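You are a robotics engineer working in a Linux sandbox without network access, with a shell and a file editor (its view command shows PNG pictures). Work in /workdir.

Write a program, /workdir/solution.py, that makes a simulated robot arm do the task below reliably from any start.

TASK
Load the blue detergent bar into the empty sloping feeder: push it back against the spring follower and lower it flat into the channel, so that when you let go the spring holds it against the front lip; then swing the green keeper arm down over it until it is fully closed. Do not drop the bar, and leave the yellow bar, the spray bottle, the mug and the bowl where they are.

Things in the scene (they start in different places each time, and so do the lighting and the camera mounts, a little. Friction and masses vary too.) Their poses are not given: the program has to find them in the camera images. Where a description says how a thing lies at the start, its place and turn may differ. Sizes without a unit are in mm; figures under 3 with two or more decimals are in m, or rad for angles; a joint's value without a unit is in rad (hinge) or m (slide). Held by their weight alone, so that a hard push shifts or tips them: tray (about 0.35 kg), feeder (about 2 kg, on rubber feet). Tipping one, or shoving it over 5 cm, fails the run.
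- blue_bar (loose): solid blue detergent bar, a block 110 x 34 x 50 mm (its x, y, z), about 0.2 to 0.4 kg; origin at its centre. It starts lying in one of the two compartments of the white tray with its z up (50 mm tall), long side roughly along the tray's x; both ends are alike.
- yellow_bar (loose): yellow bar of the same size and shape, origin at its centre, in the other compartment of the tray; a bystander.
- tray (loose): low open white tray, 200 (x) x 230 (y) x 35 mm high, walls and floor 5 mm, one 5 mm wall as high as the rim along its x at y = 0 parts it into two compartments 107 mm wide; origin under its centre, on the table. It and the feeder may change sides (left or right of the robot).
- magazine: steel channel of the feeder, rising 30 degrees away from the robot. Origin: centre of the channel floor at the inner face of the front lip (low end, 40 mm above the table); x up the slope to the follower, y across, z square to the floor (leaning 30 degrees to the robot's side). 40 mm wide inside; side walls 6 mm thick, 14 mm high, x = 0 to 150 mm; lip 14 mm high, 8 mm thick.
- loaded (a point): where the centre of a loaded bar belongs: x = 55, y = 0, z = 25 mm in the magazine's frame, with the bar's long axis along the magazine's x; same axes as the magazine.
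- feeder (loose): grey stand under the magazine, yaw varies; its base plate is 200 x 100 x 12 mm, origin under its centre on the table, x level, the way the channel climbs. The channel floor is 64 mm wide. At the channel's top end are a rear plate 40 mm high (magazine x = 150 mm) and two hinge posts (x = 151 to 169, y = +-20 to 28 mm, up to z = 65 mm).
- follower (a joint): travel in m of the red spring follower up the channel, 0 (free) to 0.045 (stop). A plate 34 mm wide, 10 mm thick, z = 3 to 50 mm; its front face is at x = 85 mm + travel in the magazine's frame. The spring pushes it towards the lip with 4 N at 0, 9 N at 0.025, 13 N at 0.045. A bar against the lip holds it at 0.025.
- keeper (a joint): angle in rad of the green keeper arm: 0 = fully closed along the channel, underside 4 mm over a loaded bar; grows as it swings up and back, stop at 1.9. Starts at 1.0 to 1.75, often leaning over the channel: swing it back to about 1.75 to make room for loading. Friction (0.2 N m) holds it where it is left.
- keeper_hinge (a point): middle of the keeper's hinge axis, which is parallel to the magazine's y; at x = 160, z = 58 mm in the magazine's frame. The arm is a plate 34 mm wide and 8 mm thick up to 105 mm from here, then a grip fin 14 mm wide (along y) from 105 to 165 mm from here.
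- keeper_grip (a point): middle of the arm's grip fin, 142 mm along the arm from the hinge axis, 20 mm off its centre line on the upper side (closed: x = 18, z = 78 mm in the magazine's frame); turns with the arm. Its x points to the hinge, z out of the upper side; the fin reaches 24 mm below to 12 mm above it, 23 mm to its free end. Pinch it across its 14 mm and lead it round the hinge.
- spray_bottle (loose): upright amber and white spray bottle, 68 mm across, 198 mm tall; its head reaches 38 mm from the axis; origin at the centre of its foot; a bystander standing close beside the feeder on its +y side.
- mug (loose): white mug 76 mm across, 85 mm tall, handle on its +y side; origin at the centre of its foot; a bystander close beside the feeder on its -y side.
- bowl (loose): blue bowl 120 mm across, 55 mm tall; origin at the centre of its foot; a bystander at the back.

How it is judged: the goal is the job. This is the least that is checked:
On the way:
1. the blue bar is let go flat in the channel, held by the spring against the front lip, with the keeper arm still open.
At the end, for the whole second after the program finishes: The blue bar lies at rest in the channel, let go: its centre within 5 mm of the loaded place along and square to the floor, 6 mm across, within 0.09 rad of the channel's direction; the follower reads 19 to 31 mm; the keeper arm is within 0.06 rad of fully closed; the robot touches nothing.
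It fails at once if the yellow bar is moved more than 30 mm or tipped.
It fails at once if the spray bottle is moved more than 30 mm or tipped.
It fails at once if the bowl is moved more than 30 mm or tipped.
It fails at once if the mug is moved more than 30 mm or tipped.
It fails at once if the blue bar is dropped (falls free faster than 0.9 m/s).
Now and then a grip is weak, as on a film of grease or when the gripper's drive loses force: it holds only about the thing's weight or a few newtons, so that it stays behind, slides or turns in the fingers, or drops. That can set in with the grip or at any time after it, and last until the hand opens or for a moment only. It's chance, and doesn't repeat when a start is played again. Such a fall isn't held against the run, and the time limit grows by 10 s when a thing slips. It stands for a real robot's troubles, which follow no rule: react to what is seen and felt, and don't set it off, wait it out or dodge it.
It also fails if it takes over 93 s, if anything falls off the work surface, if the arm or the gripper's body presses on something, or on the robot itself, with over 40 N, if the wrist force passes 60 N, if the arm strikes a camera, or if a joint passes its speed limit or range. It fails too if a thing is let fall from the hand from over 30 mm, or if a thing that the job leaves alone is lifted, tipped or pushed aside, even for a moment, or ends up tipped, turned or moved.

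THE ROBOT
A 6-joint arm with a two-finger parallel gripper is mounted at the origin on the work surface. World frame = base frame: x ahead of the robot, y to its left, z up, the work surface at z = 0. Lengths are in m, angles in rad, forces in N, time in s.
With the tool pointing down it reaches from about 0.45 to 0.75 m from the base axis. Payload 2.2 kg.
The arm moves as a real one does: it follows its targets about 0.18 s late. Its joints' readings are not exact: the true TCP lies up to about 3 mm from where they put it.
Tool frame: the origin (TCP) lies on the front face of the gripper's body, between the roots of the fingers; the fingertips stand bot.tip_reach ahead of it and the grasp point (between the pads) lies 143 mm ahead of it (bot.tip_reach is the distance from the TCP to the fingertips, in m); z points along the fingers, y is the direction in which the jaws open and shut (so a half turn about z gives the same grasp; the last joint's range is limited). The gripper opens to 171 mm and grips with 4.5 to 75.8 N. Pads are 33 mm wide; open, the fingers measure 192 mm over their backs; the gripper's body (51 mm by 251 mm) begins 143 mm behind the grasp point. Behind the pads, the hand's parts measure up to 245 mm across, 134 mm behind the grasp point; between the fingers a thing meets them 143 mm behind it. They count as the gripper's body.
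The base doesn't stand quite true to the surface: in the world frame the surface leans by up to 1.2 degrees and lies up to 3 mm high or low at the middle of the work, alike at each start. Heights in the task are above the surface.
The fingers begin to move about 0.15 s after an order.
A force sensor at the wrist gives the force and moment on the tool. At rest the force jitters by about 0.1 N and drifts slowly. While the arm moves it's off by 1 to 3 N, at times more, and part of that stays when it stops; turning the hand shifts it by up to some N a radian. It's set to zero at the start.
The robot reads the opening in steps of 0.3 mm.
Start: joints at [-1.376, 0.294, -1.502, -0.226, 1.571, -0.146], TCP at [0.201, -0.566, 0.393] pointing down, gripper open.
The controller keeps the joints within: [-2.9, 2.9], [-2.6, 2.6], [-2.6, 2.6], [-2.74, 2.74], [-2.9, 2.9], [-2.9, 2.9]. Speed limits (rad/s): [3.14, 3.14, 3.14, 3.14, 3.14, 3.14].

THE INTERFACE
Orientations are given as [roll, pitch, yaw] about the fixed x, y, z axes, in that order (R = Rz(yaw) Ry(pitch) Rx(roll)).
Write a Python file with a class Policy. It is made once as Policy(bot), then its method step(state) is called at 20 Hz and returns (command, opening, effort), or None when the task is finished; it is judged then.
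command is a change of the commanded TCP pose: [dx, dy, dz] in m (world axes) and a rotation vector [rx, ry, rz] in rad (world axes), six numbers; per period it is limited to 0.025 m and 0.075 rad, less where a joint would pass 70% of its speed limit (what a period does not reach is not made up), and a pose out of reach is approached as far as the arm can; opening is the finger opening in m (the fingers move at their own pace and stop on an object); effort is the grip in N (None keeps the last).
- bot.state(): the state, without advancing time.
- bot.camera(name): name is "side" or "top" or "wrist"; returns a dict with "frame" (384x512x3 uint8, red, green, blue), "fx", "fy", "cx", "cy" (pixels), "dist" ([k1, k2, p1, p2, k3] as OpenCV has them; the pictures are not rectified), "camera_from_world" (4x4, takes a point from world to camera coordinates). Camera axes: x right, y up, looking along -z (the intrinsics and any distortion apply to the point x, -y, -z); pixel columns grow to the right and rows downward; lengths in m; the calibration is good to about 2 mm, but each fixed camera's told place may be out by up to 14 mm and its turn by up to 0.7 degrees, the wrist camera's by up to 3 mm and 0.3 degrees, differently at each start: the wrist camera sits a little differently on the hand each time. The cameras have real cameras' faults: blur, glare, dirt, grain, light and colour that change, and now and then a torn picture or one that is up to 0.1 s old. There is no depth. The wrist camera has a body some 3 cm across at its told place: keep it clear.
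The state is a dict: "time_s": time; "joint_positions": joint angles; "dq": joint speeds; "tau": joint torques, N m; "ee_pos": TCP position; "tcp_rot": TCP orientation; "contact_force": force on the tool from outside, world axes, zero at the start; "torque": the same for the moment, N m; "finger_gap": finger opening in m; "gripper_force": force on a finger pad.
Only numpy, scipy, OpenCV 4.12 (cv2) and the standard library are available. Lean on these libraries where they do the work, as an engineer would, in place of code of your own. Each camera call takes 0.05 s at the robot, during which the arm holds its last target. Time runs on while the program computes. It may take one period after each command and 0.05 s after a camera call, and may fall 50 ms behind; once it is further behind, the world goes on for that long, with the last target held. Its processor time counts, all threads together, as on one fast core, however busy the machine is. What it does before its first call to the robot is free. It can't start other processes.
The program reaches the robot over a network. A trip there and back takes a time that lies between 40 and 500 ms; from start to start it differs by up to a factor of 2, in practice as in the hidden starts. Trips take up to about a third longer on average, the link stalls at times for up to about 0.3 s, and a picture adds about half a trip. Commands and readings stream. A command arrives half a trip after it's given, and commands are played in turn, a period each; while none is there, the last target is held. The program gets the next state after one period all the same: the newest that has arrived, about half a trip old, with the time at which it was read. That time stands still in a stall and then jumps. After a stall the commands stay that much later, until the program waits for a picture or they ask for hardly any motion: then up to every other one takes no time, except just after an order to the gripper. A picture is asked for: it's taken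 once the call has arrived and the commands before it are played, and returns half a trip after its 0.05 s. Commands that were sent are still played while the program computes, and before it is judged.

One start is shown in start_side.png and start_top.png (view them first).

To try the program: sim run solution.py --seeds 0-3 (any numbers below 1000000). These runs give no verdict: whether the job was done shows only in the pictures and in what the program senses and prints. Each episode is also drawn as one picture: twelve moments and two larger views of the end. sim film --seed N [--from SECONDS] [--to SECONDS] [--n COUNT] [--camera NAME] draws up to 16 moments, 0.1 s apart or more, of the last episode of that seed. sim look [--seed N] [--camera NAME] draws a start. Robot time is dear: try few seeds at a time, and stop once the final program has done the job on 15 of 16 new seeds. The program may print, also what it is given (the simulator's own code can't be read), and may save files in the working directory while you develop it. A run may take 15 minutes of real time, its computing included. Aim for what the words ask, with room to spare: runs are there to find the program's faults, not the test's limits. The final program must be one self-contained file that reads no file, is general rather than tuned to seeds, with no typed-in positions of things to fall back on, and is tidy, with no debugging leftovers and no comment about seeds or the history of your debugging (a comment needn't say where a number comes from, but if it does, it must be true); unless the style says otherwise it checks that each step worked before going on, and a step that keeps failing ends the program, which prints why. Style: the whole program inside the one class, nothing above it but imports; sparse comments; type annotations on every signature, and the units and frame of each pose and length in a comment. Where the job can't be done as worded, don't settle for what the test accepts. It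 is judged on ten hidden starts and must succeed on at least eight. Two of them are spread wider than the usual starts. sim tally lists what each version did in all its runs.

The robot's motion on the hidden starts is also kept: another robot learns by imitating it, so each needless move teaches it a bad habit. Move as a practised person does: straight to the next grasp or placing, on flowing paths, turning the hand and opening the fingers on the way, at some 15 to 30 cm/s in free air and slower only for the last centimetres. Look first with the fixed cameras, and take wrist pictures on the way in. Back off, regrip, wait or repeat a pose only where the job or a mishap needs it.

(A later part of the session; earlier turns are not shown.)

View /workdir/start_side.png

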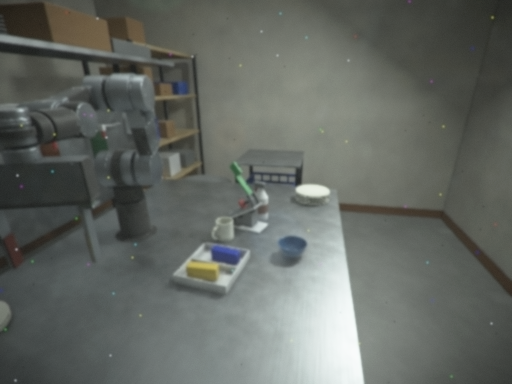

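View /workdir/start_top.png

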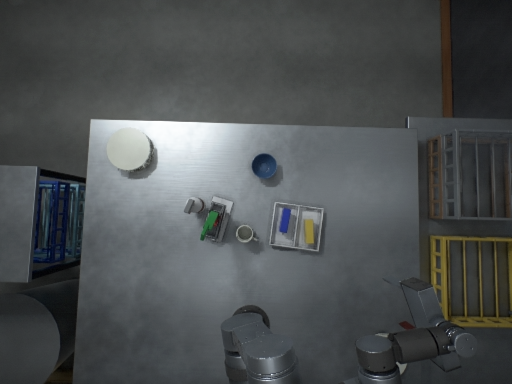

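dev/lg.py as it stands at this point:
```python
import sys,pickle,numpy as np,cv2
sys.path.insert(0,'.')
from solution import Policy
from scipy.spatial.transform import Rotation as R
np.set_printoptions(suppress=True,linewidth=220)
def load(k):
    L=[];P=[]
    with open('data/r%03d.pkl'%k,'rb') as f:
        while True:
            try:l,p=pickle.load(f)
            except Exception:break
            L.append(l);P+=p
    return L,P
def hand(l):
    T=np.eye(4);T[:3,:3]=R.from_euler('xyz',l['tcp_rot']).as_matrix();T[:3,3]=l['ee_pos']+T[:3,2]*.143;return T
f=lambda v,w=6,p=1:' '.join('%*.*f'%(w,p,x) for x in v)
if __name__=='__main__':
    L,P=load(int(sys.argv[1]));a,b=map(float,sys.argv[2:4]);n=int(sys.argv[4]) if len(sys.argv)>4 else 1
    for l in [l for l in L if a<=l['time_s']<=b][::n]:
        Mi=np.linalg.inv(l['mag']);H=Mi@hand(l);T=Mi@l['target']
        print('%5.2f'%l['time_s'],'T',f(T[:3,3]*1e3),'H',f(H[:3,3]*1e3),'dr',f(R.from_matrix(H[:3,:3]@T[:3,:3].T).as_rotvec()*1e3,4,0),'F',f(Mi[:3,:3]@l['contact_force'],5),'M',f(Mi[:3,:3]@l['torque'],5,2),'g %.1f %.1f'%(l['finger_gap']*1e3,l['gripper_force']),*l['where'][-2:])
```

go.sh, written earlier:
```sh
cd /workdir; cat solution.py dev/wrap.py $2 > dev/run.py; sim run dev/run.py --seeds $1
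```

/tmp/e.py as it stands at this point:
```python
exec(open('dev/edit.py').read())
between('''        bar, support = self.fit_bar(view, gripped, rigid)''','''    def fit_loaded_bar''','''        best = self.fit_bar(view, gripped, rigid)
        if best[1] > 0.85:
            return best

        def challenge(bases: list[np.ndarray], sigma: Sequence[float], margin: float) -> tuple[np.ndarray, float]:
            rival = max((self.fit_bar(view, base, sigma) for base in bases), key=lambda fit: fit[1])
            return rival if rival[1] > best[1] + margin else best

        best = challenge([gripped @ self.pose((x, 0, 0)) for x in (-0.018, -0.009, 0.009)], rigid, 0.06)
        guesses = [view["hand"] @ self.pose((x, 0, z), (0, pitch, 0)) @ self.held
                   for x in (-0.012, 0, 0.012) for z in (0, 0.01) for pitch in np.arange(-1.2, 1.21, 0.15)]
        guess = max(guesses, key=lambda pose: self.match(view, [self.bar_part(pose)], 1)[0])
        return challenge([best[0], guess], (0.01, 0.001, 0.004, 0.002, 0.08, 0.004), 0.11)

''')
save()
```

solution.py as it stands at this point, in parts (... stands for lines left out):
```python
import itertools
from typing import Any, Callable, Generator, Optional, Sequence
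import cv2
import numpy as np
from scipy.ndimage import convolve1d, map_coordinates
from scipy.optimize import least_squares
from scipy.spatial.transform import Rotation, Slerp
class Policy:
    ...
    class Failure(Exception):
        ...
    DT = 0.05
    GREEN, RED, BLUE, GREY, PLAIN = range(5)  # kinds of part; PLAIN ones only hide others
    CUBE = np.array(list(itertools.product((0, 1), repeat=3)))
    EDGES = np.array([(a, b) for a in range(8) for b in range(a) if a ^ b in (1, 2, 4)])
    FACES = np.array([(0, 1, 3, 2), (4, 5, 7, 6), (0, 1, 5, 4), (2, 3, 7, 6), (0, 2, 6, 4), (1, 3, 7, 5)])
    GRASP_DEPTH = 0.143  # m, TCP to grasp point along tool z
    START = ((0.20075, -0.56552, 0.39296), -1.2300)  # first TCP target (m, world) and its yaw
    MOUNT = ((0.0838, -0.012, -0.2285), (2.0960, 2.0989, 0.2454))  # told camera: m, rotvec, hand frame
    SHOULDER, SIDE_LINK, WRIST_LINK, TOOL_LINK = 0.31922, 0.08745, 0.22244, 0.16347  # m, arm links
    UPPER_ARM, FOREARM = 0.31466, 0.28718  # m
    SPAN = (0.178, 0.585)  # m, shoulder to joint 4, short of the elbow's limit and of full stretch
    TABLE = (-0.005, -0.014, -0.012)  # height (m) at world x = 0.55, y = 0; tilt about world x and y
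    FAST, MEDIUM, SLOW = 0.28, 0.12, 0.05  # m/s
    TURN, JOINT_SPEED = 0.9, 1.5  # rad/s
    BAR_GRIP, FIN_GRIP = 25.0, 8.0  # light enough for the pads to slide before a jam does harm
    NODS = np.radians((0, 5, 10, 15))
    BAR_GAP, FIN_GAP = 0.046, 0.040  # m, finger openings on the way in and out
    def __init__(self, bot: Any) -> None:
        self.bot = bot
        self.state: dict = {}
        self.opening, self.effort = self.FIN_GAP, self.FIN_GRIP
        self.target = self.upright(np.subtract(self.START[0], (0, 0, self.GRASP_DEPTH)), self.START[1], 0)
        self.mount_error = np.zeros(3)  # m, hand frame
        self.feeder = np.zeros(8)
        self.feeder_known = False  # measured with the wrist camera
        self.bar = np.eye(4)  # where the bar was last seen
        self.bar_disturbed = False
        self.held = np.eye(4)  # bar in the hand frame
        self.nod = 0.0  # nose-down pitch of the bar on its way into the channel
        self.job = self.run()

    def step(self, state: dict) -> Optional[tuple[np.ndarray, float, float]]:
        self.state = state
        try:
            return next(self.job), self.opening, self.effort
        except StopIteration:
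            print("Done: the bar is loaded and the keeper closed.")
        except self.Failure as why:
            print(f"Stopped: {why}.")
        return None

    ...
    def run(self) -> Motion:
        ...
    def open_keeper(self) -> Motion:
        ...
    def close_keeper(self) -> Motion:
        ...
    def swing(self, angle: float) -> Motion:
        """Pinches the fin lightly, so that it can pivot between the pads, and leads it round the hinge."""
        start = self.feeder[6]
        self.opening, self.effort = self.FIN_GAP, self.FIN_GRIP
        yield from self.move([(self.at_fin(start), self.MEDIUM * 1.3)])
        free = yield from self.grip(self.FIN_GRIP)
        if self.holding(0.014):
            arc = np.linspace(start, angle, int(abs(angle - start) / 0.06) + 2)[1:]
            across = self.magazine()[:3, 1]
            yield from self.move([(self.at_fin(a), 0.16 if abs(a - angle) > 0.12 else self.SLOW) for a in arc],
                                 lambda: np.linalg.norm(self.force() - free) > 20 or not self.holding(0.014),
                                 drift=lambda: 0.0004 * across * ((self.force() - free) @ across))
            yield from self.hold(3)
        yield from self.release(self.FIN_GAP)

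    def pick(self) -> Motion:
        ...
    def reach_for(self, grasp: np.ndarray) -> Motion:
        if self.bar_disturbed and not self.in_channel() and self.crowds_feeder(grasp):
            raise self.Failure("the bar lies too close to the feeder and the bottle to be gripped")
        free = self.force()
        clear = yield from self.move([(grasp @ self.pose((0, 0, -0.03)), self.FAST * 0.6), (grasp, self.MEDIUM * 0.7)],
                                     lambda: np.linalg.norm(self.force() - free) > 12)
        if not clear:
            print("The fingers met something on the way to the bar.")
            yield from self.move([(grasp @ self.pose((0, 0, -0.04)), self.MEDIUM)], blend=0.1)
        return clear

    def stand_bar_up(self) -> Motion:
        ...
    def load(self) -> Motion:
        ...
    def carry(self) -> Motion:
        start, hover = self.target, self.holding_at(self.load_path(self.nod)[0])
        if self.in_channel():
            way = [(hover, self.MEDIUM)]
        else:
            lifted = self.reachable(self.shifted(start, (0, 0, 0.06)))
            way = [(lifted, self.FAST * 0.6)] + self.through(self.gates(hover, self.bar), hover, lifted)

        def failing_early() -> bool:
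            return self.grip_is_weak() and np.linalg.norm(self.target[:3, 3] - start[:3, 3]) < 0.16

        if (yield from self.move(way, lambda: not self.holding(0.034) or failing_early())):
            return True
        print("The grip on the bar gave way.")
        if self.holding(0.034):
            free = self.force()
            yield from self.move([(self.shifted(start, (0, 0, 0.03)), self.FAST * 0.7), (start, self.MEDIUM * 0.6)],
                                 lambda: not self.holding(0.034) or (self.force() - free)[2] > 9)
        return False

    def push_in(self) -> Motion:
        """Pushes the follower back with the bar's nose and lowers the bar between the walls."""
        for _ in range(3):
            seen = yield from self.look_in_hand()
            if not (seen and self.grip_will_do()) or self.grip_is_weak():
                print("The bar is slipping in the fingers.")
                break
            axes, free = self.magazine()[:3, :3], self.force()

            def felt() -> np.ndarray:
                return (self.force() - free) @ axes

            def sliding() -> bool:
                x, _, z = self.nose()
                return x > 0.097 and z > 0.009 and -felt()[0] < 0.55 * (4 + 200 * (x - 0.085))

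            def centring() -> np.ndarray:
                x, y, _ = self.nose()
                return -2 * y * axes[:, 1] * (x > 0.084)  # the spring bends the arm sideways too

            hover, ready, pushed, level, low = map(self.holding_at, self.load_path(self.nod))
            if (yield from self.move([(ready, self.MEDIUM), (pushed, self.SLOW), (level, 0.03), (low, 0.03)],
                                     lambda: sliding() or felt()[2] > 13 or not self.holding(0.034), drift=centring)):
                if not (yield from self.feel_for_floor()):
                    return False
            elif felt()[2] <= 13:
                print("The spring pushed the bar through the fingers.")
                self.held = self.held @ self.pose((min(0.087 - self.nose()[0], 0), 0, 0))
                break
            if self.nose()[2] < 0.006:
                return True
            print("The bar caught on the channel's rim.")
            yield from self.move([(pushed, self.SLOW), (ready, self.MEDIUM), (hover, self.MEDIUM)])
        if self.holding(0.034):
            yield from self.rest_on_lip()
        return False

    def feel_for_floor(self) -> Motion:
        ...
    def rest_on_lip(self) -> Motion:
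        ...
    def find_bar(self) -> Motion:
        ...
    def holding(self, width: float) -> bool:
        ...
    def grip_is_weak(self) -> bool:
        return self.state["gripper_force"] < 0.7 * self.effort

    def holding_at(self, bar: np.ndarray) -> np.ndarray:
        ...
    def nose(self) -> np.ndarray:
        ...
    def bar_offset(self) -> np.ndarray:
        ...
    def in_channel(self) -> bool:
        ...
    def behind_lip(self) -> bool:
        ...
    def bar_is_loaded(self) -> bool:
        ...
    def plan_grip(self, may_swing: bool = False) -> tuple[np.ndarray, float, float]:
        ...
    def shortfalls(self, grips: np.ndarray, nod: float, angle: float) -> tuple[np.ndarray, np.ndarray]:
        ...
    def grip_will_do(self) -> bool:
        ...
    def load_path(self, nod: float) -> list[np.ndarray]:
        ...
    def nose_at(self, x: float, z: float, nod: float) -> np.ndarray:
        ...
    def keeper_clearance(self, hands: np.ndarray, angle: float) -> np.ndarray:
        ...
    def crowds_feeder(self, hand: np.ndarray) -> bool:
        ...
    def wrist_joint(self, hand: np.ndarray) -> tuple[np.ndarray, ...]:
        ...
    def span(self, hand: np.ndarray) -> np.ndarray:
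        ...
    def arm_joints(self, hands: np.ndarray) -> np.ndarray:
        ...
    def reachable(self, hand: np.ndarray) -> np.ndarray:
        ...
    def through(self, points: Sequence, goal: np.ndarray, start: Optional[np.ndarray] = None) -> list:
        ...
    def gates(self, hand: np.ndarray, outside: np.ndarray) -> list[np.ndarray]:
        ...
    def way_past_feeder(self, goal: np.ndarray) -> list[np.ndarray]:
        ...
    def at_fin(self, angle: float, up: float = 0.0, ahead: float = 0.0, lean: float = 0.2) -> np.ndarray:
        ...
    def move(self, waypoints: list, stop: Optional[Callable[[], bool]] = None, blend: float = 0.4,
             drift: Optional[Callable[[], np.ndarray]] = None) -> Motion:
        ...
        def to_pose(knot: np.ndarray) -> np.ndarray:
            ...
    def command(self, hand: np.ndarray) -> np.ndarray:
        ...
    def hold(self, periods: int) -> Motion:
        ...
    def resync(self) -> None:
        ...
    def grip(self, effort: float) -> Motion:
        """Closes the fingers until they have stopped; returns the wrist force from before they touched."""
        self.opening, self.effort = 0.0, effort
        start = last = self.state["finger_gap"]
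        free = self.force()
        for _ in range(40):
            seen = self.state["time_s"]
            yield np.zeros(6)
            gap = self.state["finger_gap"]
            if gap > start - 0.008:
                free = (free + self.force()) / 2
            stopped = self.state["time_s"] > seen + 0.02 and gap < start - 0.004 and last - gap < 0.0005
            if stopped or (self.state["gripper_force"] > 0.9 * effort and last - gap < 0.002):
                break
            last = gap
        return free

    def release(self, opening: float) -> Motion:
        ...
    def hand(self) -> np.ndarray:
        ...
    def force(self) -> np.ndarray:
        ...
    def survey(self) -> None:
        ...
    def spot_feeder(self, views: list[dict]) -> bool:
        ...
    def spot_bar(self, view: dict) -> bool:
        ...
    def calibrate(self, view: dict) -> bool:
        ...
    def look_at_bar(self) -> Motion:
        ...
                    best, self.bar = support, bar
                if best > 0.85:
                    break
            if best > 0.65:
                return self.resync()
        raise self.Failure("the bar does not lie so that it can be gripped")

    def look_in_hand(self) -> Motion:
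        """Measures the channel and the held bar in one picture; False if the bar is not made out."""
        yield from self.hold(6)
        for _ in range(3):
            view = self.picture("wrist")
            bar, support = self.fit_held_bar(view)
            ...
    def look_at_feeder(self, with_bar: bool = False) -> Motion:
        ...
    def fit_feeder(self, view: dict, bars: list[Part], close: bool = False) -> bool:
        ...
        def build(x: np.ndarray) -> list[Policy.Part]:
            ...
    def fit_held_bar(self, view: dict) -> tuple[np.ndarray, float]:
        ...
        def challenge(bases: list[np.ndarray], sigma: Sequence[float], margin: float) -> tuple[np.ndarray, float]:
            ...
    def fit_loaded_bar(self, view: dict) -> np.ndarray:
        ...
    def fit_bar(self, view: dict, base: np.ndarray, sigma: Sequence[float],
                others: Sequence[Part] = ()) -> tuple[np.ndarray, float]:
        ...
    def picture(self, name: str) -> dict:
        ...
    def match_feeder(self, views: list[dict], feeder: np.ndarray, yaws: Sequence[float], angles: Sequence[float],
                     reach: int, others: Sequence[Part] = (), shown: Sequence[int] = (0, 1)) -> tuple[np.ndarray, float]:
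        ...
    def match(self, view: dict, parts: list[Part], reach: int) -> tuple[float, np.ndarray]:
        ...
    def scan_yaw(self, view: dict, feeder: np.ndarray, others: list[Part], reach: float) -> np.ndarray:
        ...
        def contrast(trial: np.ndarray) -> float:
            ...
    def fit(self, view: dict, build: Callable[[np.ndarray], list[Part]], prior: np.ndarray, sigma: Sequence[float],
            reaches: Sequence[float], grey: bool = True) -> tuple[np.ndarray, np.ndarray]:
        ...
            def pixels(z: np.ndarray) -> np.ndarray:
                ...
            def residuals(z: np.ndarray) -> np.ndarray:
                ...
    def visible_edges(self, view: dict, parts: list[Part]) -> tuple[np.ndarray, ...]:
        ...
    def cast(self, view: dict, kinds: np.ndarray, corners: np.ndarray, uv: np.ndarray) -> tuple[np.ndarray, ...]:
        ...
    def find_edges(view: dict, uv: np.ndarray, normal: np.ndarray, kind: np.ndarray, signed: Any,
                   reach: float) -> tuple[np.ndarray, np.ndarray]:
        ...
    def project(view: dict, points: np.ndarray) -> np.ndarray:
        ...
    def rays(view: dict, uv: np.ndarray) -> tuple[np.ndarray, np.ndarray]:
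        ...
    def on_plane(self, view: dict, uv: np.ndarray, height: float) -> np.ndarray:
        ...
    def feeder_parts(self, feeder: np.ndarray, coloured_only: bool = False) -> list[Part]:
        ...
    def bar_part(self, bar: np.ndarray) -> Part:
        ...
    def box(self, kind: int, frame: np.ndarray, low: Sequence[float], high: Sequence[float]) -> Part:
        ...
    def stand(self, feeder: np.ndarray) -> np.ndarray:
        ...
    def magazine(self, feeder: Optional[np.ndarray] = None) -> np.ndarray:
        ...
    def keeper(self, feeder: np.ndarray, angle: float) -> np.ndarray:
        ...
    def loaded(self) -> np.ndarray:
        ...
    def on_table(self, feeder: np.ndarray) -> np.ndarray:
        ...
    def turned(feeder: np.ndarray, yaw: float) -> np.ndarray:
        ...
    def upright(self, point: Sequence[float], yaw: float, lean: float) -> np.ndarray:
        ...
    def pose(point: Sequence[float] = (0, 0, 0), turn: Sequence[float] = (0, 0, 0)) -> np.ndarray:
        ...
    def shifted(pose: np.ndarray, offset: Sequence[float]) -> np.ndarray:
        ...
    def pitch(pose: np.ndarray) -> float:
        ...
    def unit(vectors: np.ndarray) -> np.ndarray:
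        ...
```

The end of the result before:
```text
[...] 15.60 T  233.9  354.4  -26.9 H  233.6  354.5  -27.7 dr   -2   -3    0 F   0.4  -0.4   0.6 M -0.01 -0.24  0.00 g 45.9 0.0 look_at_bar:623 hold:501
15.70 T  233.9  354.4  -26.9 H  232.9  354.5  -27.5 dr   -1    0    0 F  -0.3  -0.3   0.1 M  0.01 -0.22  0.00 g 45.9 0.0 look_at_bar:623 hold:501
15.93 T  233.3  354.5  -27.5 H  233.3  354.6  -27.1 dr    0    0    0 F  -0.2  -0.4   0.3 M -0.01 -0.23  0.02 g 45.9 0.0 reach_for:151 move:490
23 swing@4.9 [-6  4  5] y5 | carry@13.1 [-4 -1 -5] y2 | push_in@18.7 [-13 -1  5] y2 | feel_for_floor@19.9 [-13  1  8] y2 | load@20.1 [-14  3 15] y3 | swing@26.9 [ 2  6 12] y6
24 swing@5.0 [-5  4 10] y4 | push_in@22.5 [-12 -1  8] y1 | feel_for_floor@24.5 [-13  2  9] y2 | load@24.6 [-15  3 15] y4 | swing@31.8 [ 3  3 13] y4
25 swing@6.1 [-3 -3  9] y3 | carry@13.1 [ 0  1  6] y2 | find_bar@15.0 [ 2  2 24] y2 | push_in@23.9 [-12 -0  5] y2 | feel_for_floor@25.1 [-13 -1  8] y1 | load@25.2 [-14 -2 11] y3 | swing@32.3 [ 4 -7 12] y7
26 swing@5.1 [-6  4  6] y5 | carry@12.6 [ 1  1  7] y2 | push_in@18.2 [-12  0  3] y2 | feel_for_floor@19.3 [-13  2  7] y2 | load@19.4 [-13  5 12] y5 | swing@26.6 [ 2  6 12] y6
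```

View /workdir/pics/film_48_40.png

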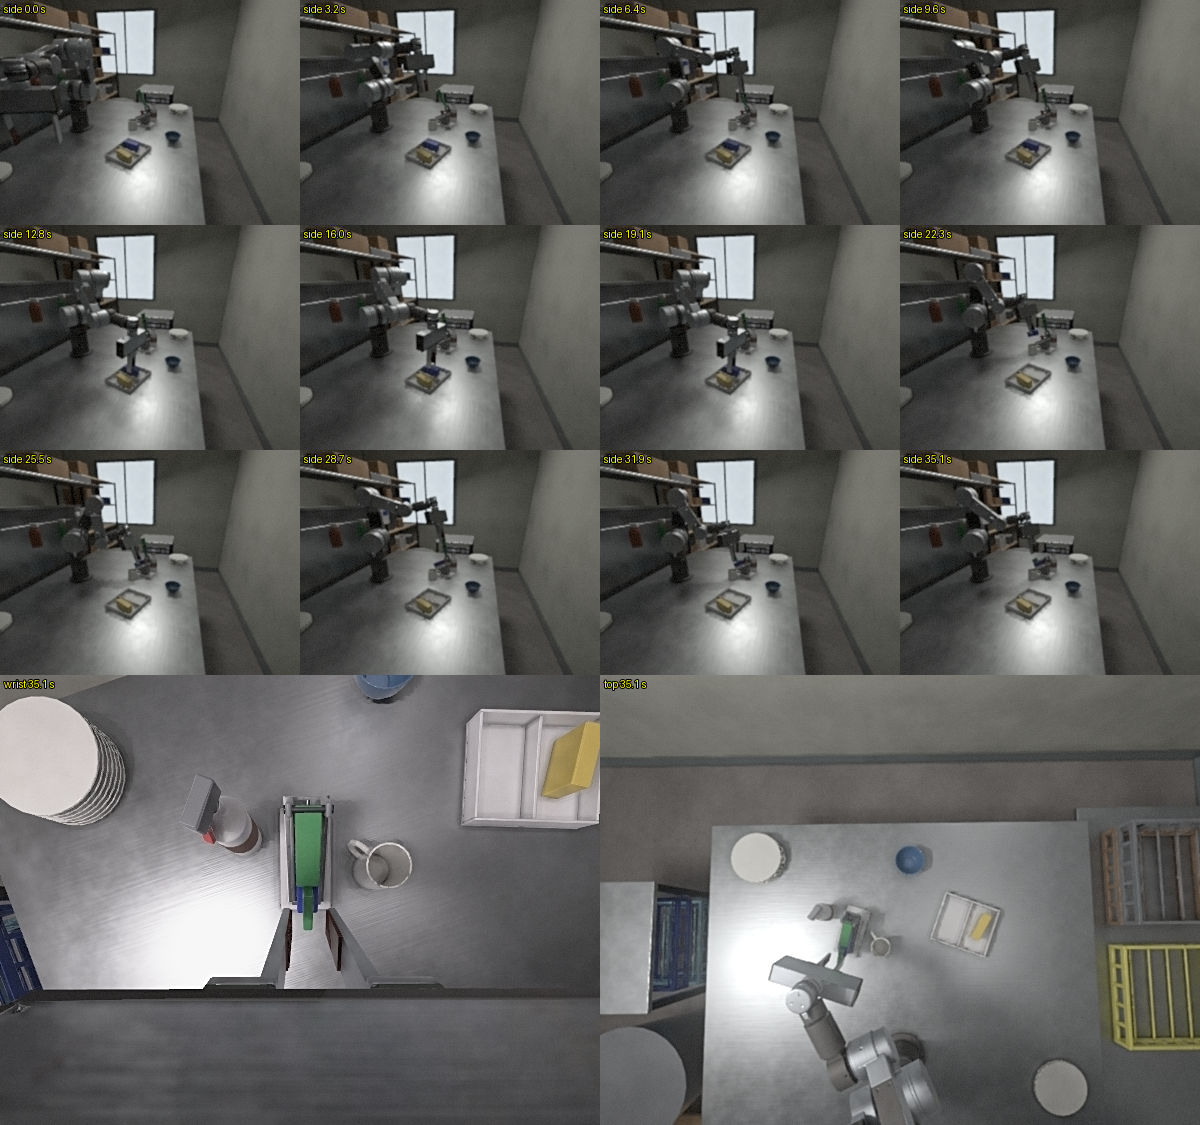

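```bash
cd /workdir && python3 dev/lg.py 25 13.4 13.9 1 | cut -c1-200; python3 dev/lg.py 24 22 26 2 | cut -c1-200; python3 - <<'E'
import sys;sys.path.insert(0,'dev')
from lg import *
for k in range(3,27):
    try: L,P=load(k)
    except: continue
    o=[(round(l['time_s'],2),round(l['gripper_force'],1),l['where'][1].split(':')[0]) for l in L if l['opening']==0 and len(l['where'])>2 and not any('grip:' in w for w in l['where']) and l['gripper_force']<0.7*l['effort']]
    if o: print(k,len(o),o[:3],o[-1])
E
```

```text
13.40 T  210.1 -369.5  -43.7 H  198.5 -379.0  -86.2 dr    1    8    1 F  -0.9  -0.3  -2.4 M  0.07 -0.22 -0.04 g 33.8 25.0 carry:214 move:490
13.45 T  205.4 -363.5  -35.4 H  202.7 -379.1  -79.9 dr    1    8    2 F  -0.1  -0.7  -2.9 M  0.04 -0.20 -0.03 g 33.8 25.0 carry:214 move:490
13.48 T  198.9 -356.4  -27.1 H  205.2 -379.0  -75.4 dr    1    9    3 F  -0.3  -1.4  -3.0 M  0.01 -0.19  0.02 g 33.8 25.0 carry:214 move:490
13.55 T  191.6 -348.6  -18.6 H  209.1 -377.9  -65.9 dr    1   10    4 F  -0.5  -0.7  -2.6 M -0.02 -0.19  0.03 g 33.8 25.0 carry:214 move:490
13.60 T  183.9 -340.7  -10.0 H  211.2 -376.0  -58.2 dr    0    9    5 F  -0.1  -0.7  -2.8 M -0.02 -0.32  0.03 g 33.8 25.0 carry:214 move:490
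13.65 T  184.0 -340.8  -10.2 H  211.2 -372.9  -50.2 dr   -1    6    5 F   1.0  -1.6  -2.0 M -0.08 -0.25  0.07 g 33.8 16.0 carry:219 move:490
13.69 T  184.2 -341.2  -10.9 H  209.1 -369.0  -43.5 dr   -1    5    4 F   0.2  -1.9  -3.0 M  0.01 -0.31  0.04 g 33.8 25.0 carry:219 move:490
13.74 T  184.8 -342.2  -12.7 H  204.5 -363.0  -35.4 dr   -1    3    3 F  -0.3  -1.0  -2.9 M  0.00 -0.21  0.00 g 33.8 25.0 carry:219 move:490
13.79 T  185.8 -344.1  -16.0 H  198.6 -356.3  -27.1 dr   -1    1    2 F  -1.3  -0.5  -0.9 M  0.04 -0.02 -0.02 g 33.8 25.0 carry:219 move:490
13.85 T  187.5 -346.9  -20.9 H  192.8 -348.6  -18.8 dr    1   -2    2 F  -3.0   1.3   0.7 M  0.34  0.23 -0.20 g 33.8 25.0 carry:219 move:490
13.89 T  189.5 -350.6  -27.3 H  190.4 -345.5  -15.0 dr    1   -5    1 F  -1.7   1.9   0.0 M  0.29  0.17 -0.17 g 33.8 25.0 carry:219 move:490
22.01 T   60.6    1.0   73.0 H   44.0   -0.6   77.5 dr   -3   70    1 F  -8.3   0.4   4.7 M  0.31  2.68 -0.04 g 33.8 25.0 push_in:244 move:490
22.12 T   65.1    1.3   71.2 H   48.3   -0.8   75.6 dr   -4   71    0 F  -8.7   1.0   5.4 M  0.36  2.99 -0.05 g 33.8 25.0 push_in:244 move:490
22.22 T   68.7    1.6   69.2 H   52.4   -0.9   73.8 dr   -4   71    0 F -10.0   1.0   6.6 M  0.34  3.29 -0.04 g 33.8 25.0 push_in:244 move:490
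22.32 T   70.3    2.0   66.8 H   56.6   -1.0   72.1 dr   -5   69    0 F -11.1  -0.3   7.1 M  0.28  3.55 -0.02 g 33.8 25.0 push_in:244 move:490
22.41 T   70.3    2.4   64.0 H   60.2   -1.0   70.3 dr   -6   66    0 F -11.1   0.1   7.7 M  0.24  3.73 -0.02 g 33.8 25.0 push_in:244 move:490
22.51 T   69.8    2.8   61.1 H   63.1   -1.0   68.3 dr   -7   61   -0 F -11.6  -0.6   8.1 M  0.15  3.86 -0.01 g 33.8 25.0 push_in:244 move:490
22.61 T   69.2    3.1   58.1 H   64.9   -0.9   65.8 dr   -7   58   -1 F -11.4  -0.8   6.5 M -0.04  3.68  0.01 g 33.8 25.0 push_in:244 move:490
22.72 T   68.6    3.5   55.2 H   65.1   -0.6   62.7 dr   -7   55   -1 F -11.7  -1.1   5.8 M -0.10  3.71 -0.01 g 33.8 25.0 push_in:244 move:490
22.81 T   68.1    3.7   52.2 H   64.7   -0.3   60.0 dr   -7   53   -1 F -12.0  -0.9   5.4 M -0.11  3.71  0.02 g 33.8 25.0 push_in:244 move:490
22.92 T   67.8    3.9   49.3 H   64.2    0.2   56.7 dr   -7   43   -2 F -11.8  -1.2   4.6 M -0.08  3.68  0.02 g 33.8 25.0 push_in:244 move:490
22.99 T   67.8    4.0   47.0 H   63.6    0.5   54.3 dr   -7   35   -2 F -11.5  -0.9   4.3 M -0.06  3.70  0.03 g 33.8 25.0 push_in:244 move:490
23.11 T   67.8    4.0   45.7 H   62.8    1.0   50.6 dr   -6   24   -2 F -12.0  -0.5   4.3 M  0.05  3.73  0.04 g 33.8 25.0 push_in:244 move:490
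23.21 T   67.8    4.0   45.4 H   62.4    1.4   47.7 dr   -5   18   -2 F -12.2  -0.5   4.1 M  0.10  3.74  0.06 g 33.8 25.0 push_in:244 move:490
23.32 T   67.8    3.9   45.3 H   62.1    1.5   45.5 dr   -5   15   -2 F -11.7  -0.1   4.5 M  0.20  3.70  0.08 g 33.8 25.0 feel_for_floor:266 move:490
23.42 T   67.8    3.9   45.0 H   61.6    1.6   44.3 dr   -5   15   -2 F -12.1  -0.2   3.9 M  0.18  3.73  0.08 g 33.8 25.0 feel_for_floor:266 move:490
23.52 T   67.8    3.9   44.6 H   61.7    1.6   43.9 dr   -5   15   -2 F -12.1   0.1   4.3 M  0.20  3.71  0.08 g 33.8 25.0 feel_for_floor:266 move:490
23.62 T   67.8    3.9   44.2 H   61.8    1.6   43.7 dr   -5   14   -2 F -12.0   0.3   4.4 M  0.26  3.76  0.08 g 33.8 25.0 feel_for_floor:266 move:490
23.72 T   67.8    3.9   43.8 H   61.8    1.6   43.3 dr   -5   14   -2 F -12.0   0.3   4.5 M  0.27  3.77  0.08 g 33.8 25.0 feel_for_floor:266 move:490
23.81 T   67.8    3.9   43.4 H   61.9    1.6   43.0 dr   -5   14   -2 F -11.9   0.1   4.6 M  0.24  3.77  0.09 g 33.8 25.0 feel_for_floor:266 move:490
23.91 T   67.8    3.9   43.0 H   61.9    1.6   42.6 dr   -5   14   -2 F -12.1   0.1   4.4 M  0.22  3.76  0.08 g 33.8 25.0 feel_for_floor:266 move:490
24.02 T   67.8    3.9   42.6 H   61.9    1.7   42.2 dr   -5   14   -2 F -12.0   0.0   4.4 M  0.25  3.75  0.09 g 33.8 25.0 feel_for_floor:266 move:490
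24.12 T   67.8    3.9   42.2 H   61.9    1.7   41.7 dr   -5   14   -2 F -12.1   0.1   4.4 M  0.22  3.76  0.10 g 33.8 25.0 feel_for_floor:266 move:490
24.20 T   67.8    3.9   41.8 H   61.9    1.7   41.4 dr   -5   14   -2 F -12.4   0.3   4.3 M  0.24  3.77  0.08 g 33.8 25.0 feel_for_floor:266 move:490
24.32 T   67.8    3.9   41.4 H   61.9    1.7   40.9 dr   -4   14   -2 F -12.3   0.2   4.6 M  0.24  3.78  0.09 g 33.8 25.0 feel_for_floor:266 move:490
24.42 T   67.8    3.9   41.0 H   61.9    1.6   40.6 dr   -5   14   -2 F -13.1   1.0   7.4 M  0.48  4.16  0.10 g 33.8 25.0 feel_for_floor:266 move:490
24.51 T   67.6    3.9   41.6 H   61.9    1.6   40.4 dr   -5   14   -1 F -13.8   2.2  11.3 M  0.88  4.58  0.07 g 33.8 25.0 load:192 move:490
24.61 T   65.6    3.9   41.6 H   62.0    1.5   40.1 dr   -5   13   -1 F -14.7   3.2  15.1 M  1.20  4.92  0.03 g 33.8 25.0 load:192 move:490
24.72 T   61.8    3.9   41.6 H   62.0    1.5   40.1 dr   -5   13   -1 F -14.6   3.3  14.9 M  1.18  4.91  0.02 g 33.8 25.0 load:192 move:490
24.82 T   58.6    3.9   41.6 H   62.0    1.5   40.2 dr   -5   13   -1 F -12.4   2.2   8.5 M  0.87  4.32  0.03 g 33.8 25.0 load:192 move:490
24.91 T   57.8    3.9   41.6 H   61.4    1.6   40.3 dr   -5    9   -0 F  -6.2  -1.4  -1.6 M -0.19  2.77  0.06 g 33.8 25.0 load:192 move:490
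25.01 T   57.8    3.9   41.6 H   58.5    1.6   40.2 dr   -5    9   -1 F  -6.3  -1.6  -1.3 M -0.27  2.59  0.04 g 33.8 25.0 load:193 hold:501
25.11 T   57.8    3.9   41.6 H   56.3    1.6   40.2 dr   -5    9   -1 F  -6.4  -1.6  -1.4 M -0.34  2.48  0.03 g 33.8 25.0 load:194 release:535
25.22 T   57.8    3.9   41.6 H   55.0    1.7   40.3 dr   -4    9   -1 F  -6.7  -3.5  -5.0 M -0.89  2.48  0.12 g 33.8 25.0 load:194 release:535
25.30 T   57.8    3.9   41.6 H   55.0    1.8   40.4 dr   -4    8   -1 F  -6.7  -4.5  -6.9 M -1.19  2.51  0.20 g 33.8 25.0 load:194 release:535
25.42 T   57.8    3.9   41.7 H   61.4    4.1   41.5 dr    2   -9    2 F   3.3   1.1   1.0 M  0.18  0.29 -0.04 g 40.0 0.0 load:195 move:490
25.52 T   58.0    3.9   43.5 H   60.0    4.0   41.5 dr    1   -6    1 F   0.3   0.2  -0.1 M  0.09  0.63 -0.03 g 45.2 0.0 load:195 move:490
25.61 T   58.9    3.9   49.5 H   59.1    3.9   41.5 dr    0   -4    1 F  -0.1  -0.5   0.0 M  0.02  0.70 -0.04 g 45.9 0.0 load:195 move:490
25.68 T   60.3    3.9   60.1 H   58.5    4.3   41.6 dr    1   -6    1 F  -0.0  -0.2   0.1 M  0.06  0.66 -0.03 g 45.9 0.0 load:195 move:490
25.81 T   62.2    3.9   73.7 H   57.7    4.6   44.4 dr    2  -15   -0 F  -0.1  -0.1  -0.6 M  0.05  0.64 -0.04 g 45.9 0.0 load:195 move:490
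25.90 T   64.5    3.9   88.9 H   58.8    4.4   49.8 dr    1  -36    0 F   0.5   0.1  -0.1 M  0.07  0.59 -0.03 g 45.9 0.0 load:195 move:490
3 9 [(13.8, 20.9, 'load'), (13.85, 19.9, 'load'), (13.9, 19.8, 'load')] (14.19, 19.5, 'load')
5 5 [(12.03, 14.9, 'load'), (12.09, 12.4, 'load'), (12.14, 12.3, 'load')] (12.24, 12.2, 'load')
24 19 [(12.27, 7.6, 'load'), (12.32, 6.8, 'load'), (12.37, 6.7, 'load')] (13.16, 6.7, 'load')
25 1 [(13.65, 16.0, 'load')] (13.65, 16.0, 'load')
```

```bash
cd /workdir && cat > /tmp/e.py <<'E'
exec(open('dev/edit.py').read())
rep('''        self.state = state
        try:''','''        self.state = state
        self.weak_periods = self.weak_periods + 1 if state["gripper_force"] < 0.7 * self.effort else 0
        try:''')
rep('''        self.opening, self.effort = self.FIN_GAP, self.FIN_GRIP
        self.target =''','''        self.opening, self.effort = self.FIN_GAP, self.FIN_GRIP
        self.weak_periods = 0
        self.target =''')
rep('''        return self.state["gripper_force"] < 0.7 * self.effort
''','''        return self.weak_periods > 1
''')
rep('''            free = self.force()
            yield from self.move([(self.shifted(start, (0, 0, 0.03)), self.FAST * 0.7), (start, self.MEDIUM * 0.6)],
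                                 lambda: not self.holding(0.034) or (self.force() - free)[2] > 9)
''','''            free, height = self.force(), self.target[2, 3] - start[2, 3]
            way = [(self.shifted(start, (0, 0, min(height, z))), speed)
                   for z, speed in ((0.035, self.FAST * 0.7), (0.012, self.MEDIUM), (0.001, 0.03))]
            yield from self.move(way, lambda: not self.holding(0.034) or (self.force() - free)[2] > 9)
''')
save()
E
python3 /tmp/e.py; python3 - <<'E'
import sys;sys.path.insert(0,'/workdir/dev');sys.path.insert(0,'/workdir')
import os;os.chdir('/workdir')
from lg import *
for k in range(3,27):
    try: L,P=load(k)
    except: continue
    o=[]
    for a,b in zip(L,L[1:]):
        if any('grip:' in w for w in a['where']) and not any('grip:' in w for w in b['where']) and 'pick' in a['where'][1]:
            i=[id(x) for x in L].index(id(b));o.append([round(l['gripper_force']) for l in L[i-2:i+4]])
    print(k,o)
E
```

```text
3 [[0, 50, 50, 50, 50, 38], [0, 50, 50, 50, 50, 50]]
4 [[0, 50, 50, 50, 50, 50]]
5 [[0, 50, 50, 50, 50, 37]]
6 [[0, 50, 50, 50, 50, 50]]
7 [[0, 50, 50, 50, 50, 50]]
8 [[0, 50, 50, 50, 50, 50]]
9 [[0, 50, 50, 50, 50, 50]]
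10 [[0, 50, 50, 50, 50, 50], [0, 50, 50, 50, 50, 50]]
11 [[0, 50, 50, 50, 50, 50]]
12 [[0, 50, 50, 50, 50, 50]]
13 [[0, 50, 50, 50, 50, 50]]
14 [[0, 50, 50, 50, 50, 50]]
15 [[0, 12, 12, 12, 12, 12]]
16 [[0, 12, 12, 12, 12, 12]]
17 [[0, 12, 12, 12, 12, 12]]
18 [[0, 12, 12, 12, 12, 12]]
19 [[1, 2, 25, 25, 25, 25], [0, 25, 25, 25, 25, 25]]
20 [[0, 25, 25, 25, 25, 25], [2, 25, 25, 25, 25, 25], [0, 25, 25, 25, 25, 25]]
21 [[0, 25, 25, 25, 25, 25], [1, 25, 25, 25, 25, 25]]
22 [[0, 25, 25, 25, 25, 25], [0, 25, 25, 25, 25, 25]]
23 [[0, 25, 25, 25, 25, 25]]
24 [[0, 25, 25, 25, 25, 19], [0, 25, 25, 25, 25, 25]]
25 [[0, 2, 25, 25, 25, 25], [0, 0, 25, 25, 25, 25]]
26 [[0, 25, 25, 25, 25, 25]]
```

```bash
cd /workdir && cat > /tmp/e.py <<'E'
exec(open('dev/edit.py').read())
rep('''            last = gap
        return free''','''            last = gap
        self.weak_periods = 0
        return free''')
save()
E
python3 /tmp/e.py; cat > dev/t_g.py <<'E'

Dev=Policy
class Policy(Dev):
    def __init__(s,bot):
        super().__init__(bot); s.mode=s.k%4; s.once=True; s.n=0; print('MODE',s.mode)
    def step(s,st):
        w=[x.split(':')[0] for x in s.where()]
        if s.once and 'find_bar' in w: s.once=False
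        if s.once and 'push_in' in w and 'look_in_hand' not in w and s.state:
            x,y,z=s.nose()
            if s.mode==1 or s.mode==2 and x>.10: s.effort=4.5
        if s.once and 'carry' in w and s.mode in (0,3):
            s.n+=1
            if s.n==(18 if s.mode==0 else 30): s.opening=0.046
        return super().step(st)
E
sh dev/go.sh 44-47 dev/t_g.py 2>&1 | cut -c1-170
```

```text
seed 44: ran (55.06 s, 0.23 s of it while the program computed)
  peaks (forces smoothed over 0.04 s; joint_speed as a share of its limit): {'wrist_N': 22.8, 'joint_speed': 0.35}
  printed:
    log 27
    MODE 3
    3.0 feeder [ 455.9 -368.7   -1.7] [-0.014 -0.012  0.327  1.503  0.   ] [1.   0.   0.   0.97] True
    7.3 feeder [ 456.4 -368.5   -1.1] [-0.016 -0.013  0.323  1.782  0.   ] [0.96 0.69 0.   0.96] True
    10.8    bar [615.  300.9  21.4] [-1.5 -0.1 -0.2] [0. 0. 6.] 0.94
    The grip on the bar gave way.
    16.7    bar [506.7  41.6  22.1] [-1.8 -0.1  0.2] [0. 0. 3.] 1.0
      held [ 0.7  0.  14.2] lean 0.07 nod 0.00
    21.9    bar [ 417.7 -377.6  118.1] [ 0.2  0.4 -0. ] [ 0.  0. -7.] 0.88
    21.9 feeder [ 458.6 -368.3   -1. ] [-0.017 -0.012  0.323  1.782  0.   ] [0.  1.  0.  0.9] True
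      seat True [115.5   0.1   6.7]
    The bar caught on the channel's rim.
      held [ 0.9 -0.4 14.2] lean 0.07 nod 0.00
    26.4    bar [ 421.4 -378.1  116.7] [-0.8 -0.  -0. ] [ 0.  0. -2.] 0.98
    26.4 feeder [ 459.8 -368.    -0.9] [-0.017 -0.012  0.324  1.782  0.   ] [0.   0.9  0.   0.92] True
      seat True [115.4   0.1   6.7]
    The bar caught on the channel's rim.
      held [ 0.  -0.3 14.3] lean 0.07 nod 0.00
    30.7    bar [ 423.  -377.6  117. ] [-0.1 -0.   0. ] [ 0.  0. -1.] 0.91
    30.7 feeder [ 460.2 -368.1   -0.9] [-0.017 -0.012  0.324  1.782  0.   ] [0.   1.   0.   0.91] True
      seat True [115.3   0.    6.6]
    The bar caught on the channel's rim.
    39.3    bar [ 459.5 -367.9   81.6] [-2.  -1.2  1.3] [0. 2. 9.] 0.96
      held [ 1.   0.  14.3] lean 0.07 nod 0.00
    42.1    bar [ 423.1 -377.7  116.6] [-0.1  0.1  0. ] [ 0.  0. -6.] 0.87
    42.1 feeder [ 461.  -367.9   -0.9] [-0.016 -0.012  0.325  1.782  0.   ] [0.   1.   0.   0.92] True
      seat True [115.3   0.2   3.8]
    47.8 feeder [ 459.1 -368.8   -1.9] [-0.018 -0.013  0.325  1.784  0.025] [0.97 0.77 0.   0.92] True
    47.8    bar [ 490.2 -356.1   89.6] [0.2 0.2 2.4] [-0. 18. -2.] 0.81
    53.5 feeder [ 458.2 -369.3    0.2] [-0.016 -0.016  0.328 -0.013  0.025] [0.82 0.   0.   0.99] True
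    53.5    bar [ 491.6 -355.8   93.3] [3.3 0.1 2.2] [-0.  7.  1.] 0.94
    Done: the bar is loaded and the keeper closed.
    q3 -2.32 -1.16
seed 45: ran (34.46 s, 0.24 s of it while the program computed)
  peaks (forces smoothed over 0.04 s; joint_speed as a share of its limit): {'wrist_N': 21.04, 'joint_speed': 0.42}
  printed:
    log 28
    MODE 0
    3.0 feeder [ 482.9 -321.2   -2.3] [-0.019 -0.014  0.212  1.074  0.   ] [0.92 0.   0.   0.96] True
    7.7 feeder [ 483.3 -320.9   -1.3] [-0.018 -0.012  0.214  1.773  0.   ] [1.   0.85 0.   0.93] True
    10.8    bar [603.8 249.1  22.3] [-4.1  1.1  0.2] [ -0.   1. -59.] 0.9
    The grip on the bar gave way.
    16.1    bar [560.8 139.7  18.7] [-2.  -0.5 -2.5] [ 0. -0. -4.] 0.95
      held [ 0.8  0.  14.2] lean 0.07 nod 0.00
    21.7    bar [ 444.8 -328.   119.6] [ 0.6 -0.6 -0. ] [ 0.  0. -2.] 0.97
    21.7 feeder [ 486.2 -320.3   -1.3] [-0.016 -0.012  0.215  1.773  0.   ] [0.   1.   0.   0.84] True
      seat True [115.8   0.4   4. ]
    27.3 feeder [ 483.4 -319.4   -1.7] [-0.016 -0.013  0.208  1.775  0.026] [1.   0.77 0.   0.88] True
    27.3    bar [ 516.1 -311.6   87.9] [-0.5 -0.8  0.4] [ 0. 15.  6.] 0.81
    32.9 feeder [ 483.1 -321.4   -2.4] [-0.016 -0.014  0.215 -0.013  0.025] [0.94 0.   0.   0.81] True
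    32.9    bar [ 515.7 -311.8   88.3] [0.4 0.7 1.1] [-0.  3.  4.] 1.0
    Done: the bar is loaded and the keeper closed.
    q3 -2.32 -1.33
seed 46: ran (36.91 s, 0.29 s of it while the program computed)
  peaks (forces smoothed over 0.04 s; joint_speed as a share of its limit): {'wrist_N': 19.58, 'joint_speed': 0.46}
  printed:
    log 29
    MODE 1
    2.8 feeder [ 431.6 -259.5   -4.3] [-0.013 -0.013  0.087  1.023  0.   ] [0.96 0.   0.   0.95] True
    7.4 feeder [ 432.  -258.6   -3. ] [-0.013 -0.011  0.082  1.762  0.   ] [0.96 0.77 0.   0.9 ] True
    10.9    bar [568.4 377.8  20.1] [-2.9 -0.5  0.2] [  0.   1. -10.] 1.0
      held [ 0.7  0.  14.4] lean 0.07 nod 0.17
    16.7    bar [ 393.9 -261.9  129.2] [ 0.1 -0.5 -0. ] [ 0.  0. -0.] 0.95
    16.7 feeder [ 432.8 -259.8   -2.8] [-0.015 -0.012  0.083  1.762  0.   ] [0.   0.87 0.   0.73] True
    The spring pushed the bar through the fingers.
    21.8    bar [ 432.1 -258.7   81.4] [-1.1 -0.1  2.7] [-0.  5.  4.] 1.0
      held [ 0.8  0.  14.3] lean 0.07 nod 0.17
    24.5    bar [ 392.8 -261.2  124.7] [-0.6 -0.5  0. ] [ 0.  0. -0.] 0.94
    24.5 feeder [ 433.2 -260.    -2.8] [-0.013 -0.012  0.087  1.762  0.   ] [0.   0.88 0.   0.83] True
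      seat True [115.8   0.2   4.9]
    29.8 feeder [ 432.7 -259.2   -3.3] [-0.013 -0.012  0.085  1.758  0.025] [0.97 0.92 0.   0.88] True
    29.8    bar [ 465.4 -254.    87.1] [-0.5  1.1  1.4] [-0. 12.  8.] 0.85
    35.4 feeder [ 430.9 -260.2   -3.9] [-0.013 -0.015  0.09  -0.017  0.025] [0.94 0.   0.   0.89] True
    35.4    bar [ 465.  -254.3   86.9] [1.1 1.6 0.8] [-0.  4.  2.] 1.0
    Done: the bar is loaded and the keeper closed.
    q3 -2.53 -1.24
seed 47: ran (36.2 s, 0.23 s of it while the program computed)
  peaks (forces smoothed over 0.04 s; joint_speed as a share of its limit): {'wrist_N': 17.71, 'joint_speed': 0.48}
  printed:
    log 30
    MODE 2
    3.5 feeder [ 582.1 -156.9   -3.3] [-0.017 -0.013 -0.281  1.548  0.   ] [0.98 0.   0.   0.94] True
    7.8 feeder [ 582.9 -157.1   -2.8] [-0.017 -0.011 -0.28   1.784  0.   ] [0.96 0.77 0.   0.97] True
    10.5    bar [579.8 266.2  21.4] [-4.1 -0.7 -0.2] [ 0.  1. -3.] 0.98
      held [ 0.5  0.  14.4] lean 0.07 nod 0.00
    15.6    bar [ 548.4 -146.5  119.5] [ 1.3 -0.3  0. ] [0. 0. 1.] 0.86
    15.6 feeder [ 586.2 -157.7   -2.4] [-0.02  -0.012 -0.278  1.784  0.   ] [0.   0.9  0.   0.82] True
    The spring pushed the bar through the fingers.
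    21.0    bar [ 581.2 -155.5   79.7] [-2.2 -0.6  2.4] [-0.  1.  6.] 1.0
      held [ 0.9  0.  14.2] lean 0.07 nod 0.00
    23.8    bar [ 549.1 -145.7  115.8] [ 0.1 -0.3 -0. ] [ 0.  0. -3.] 0.97
    23.8 feeder [ 586.1 -157.8   -2.4] [-0.018 -0.012 -0.276  1.784  0.   ] [0.   0.95 0.   0.8 ] True
      seat True [116.5   0.    4.6]
    28.9 feeder [ 585.1 -157.5   -3.7] [-0.017 -0.011 -0.279  1.779  0.025] [0.94 0.87 0.   0.82] True
    28.9    bar [ 616.3 -165.8   87.4] [-0.7 -0.5  2. ] [-0. 21.  3.] 0.85
    34.7 feeder [ 582.6 -157.2   -1.6] [-0.021 -0.012 -0.277 -0.025  0.025] [0.93 0.   0.   0.87] True
    34.7    bar [ 615.8 -165.1   89.7] [ 1.2 -0.   1.1] [-0.  2.  6.] 1.0
    Done: the bar is loaded and the keeper closed.
    q3 -2.43 -1.30
seed 44 drawn, picture: /workdir/pics/film_52_44.png
seed 45 drawn, picture: /workdir/pics/film_52_45.png
seed 46 drawn, picture: /workdir/pics/film_52_46.png
seed 47 drawn, picture: /workdir/pics/film_52_47.png
4 run
```

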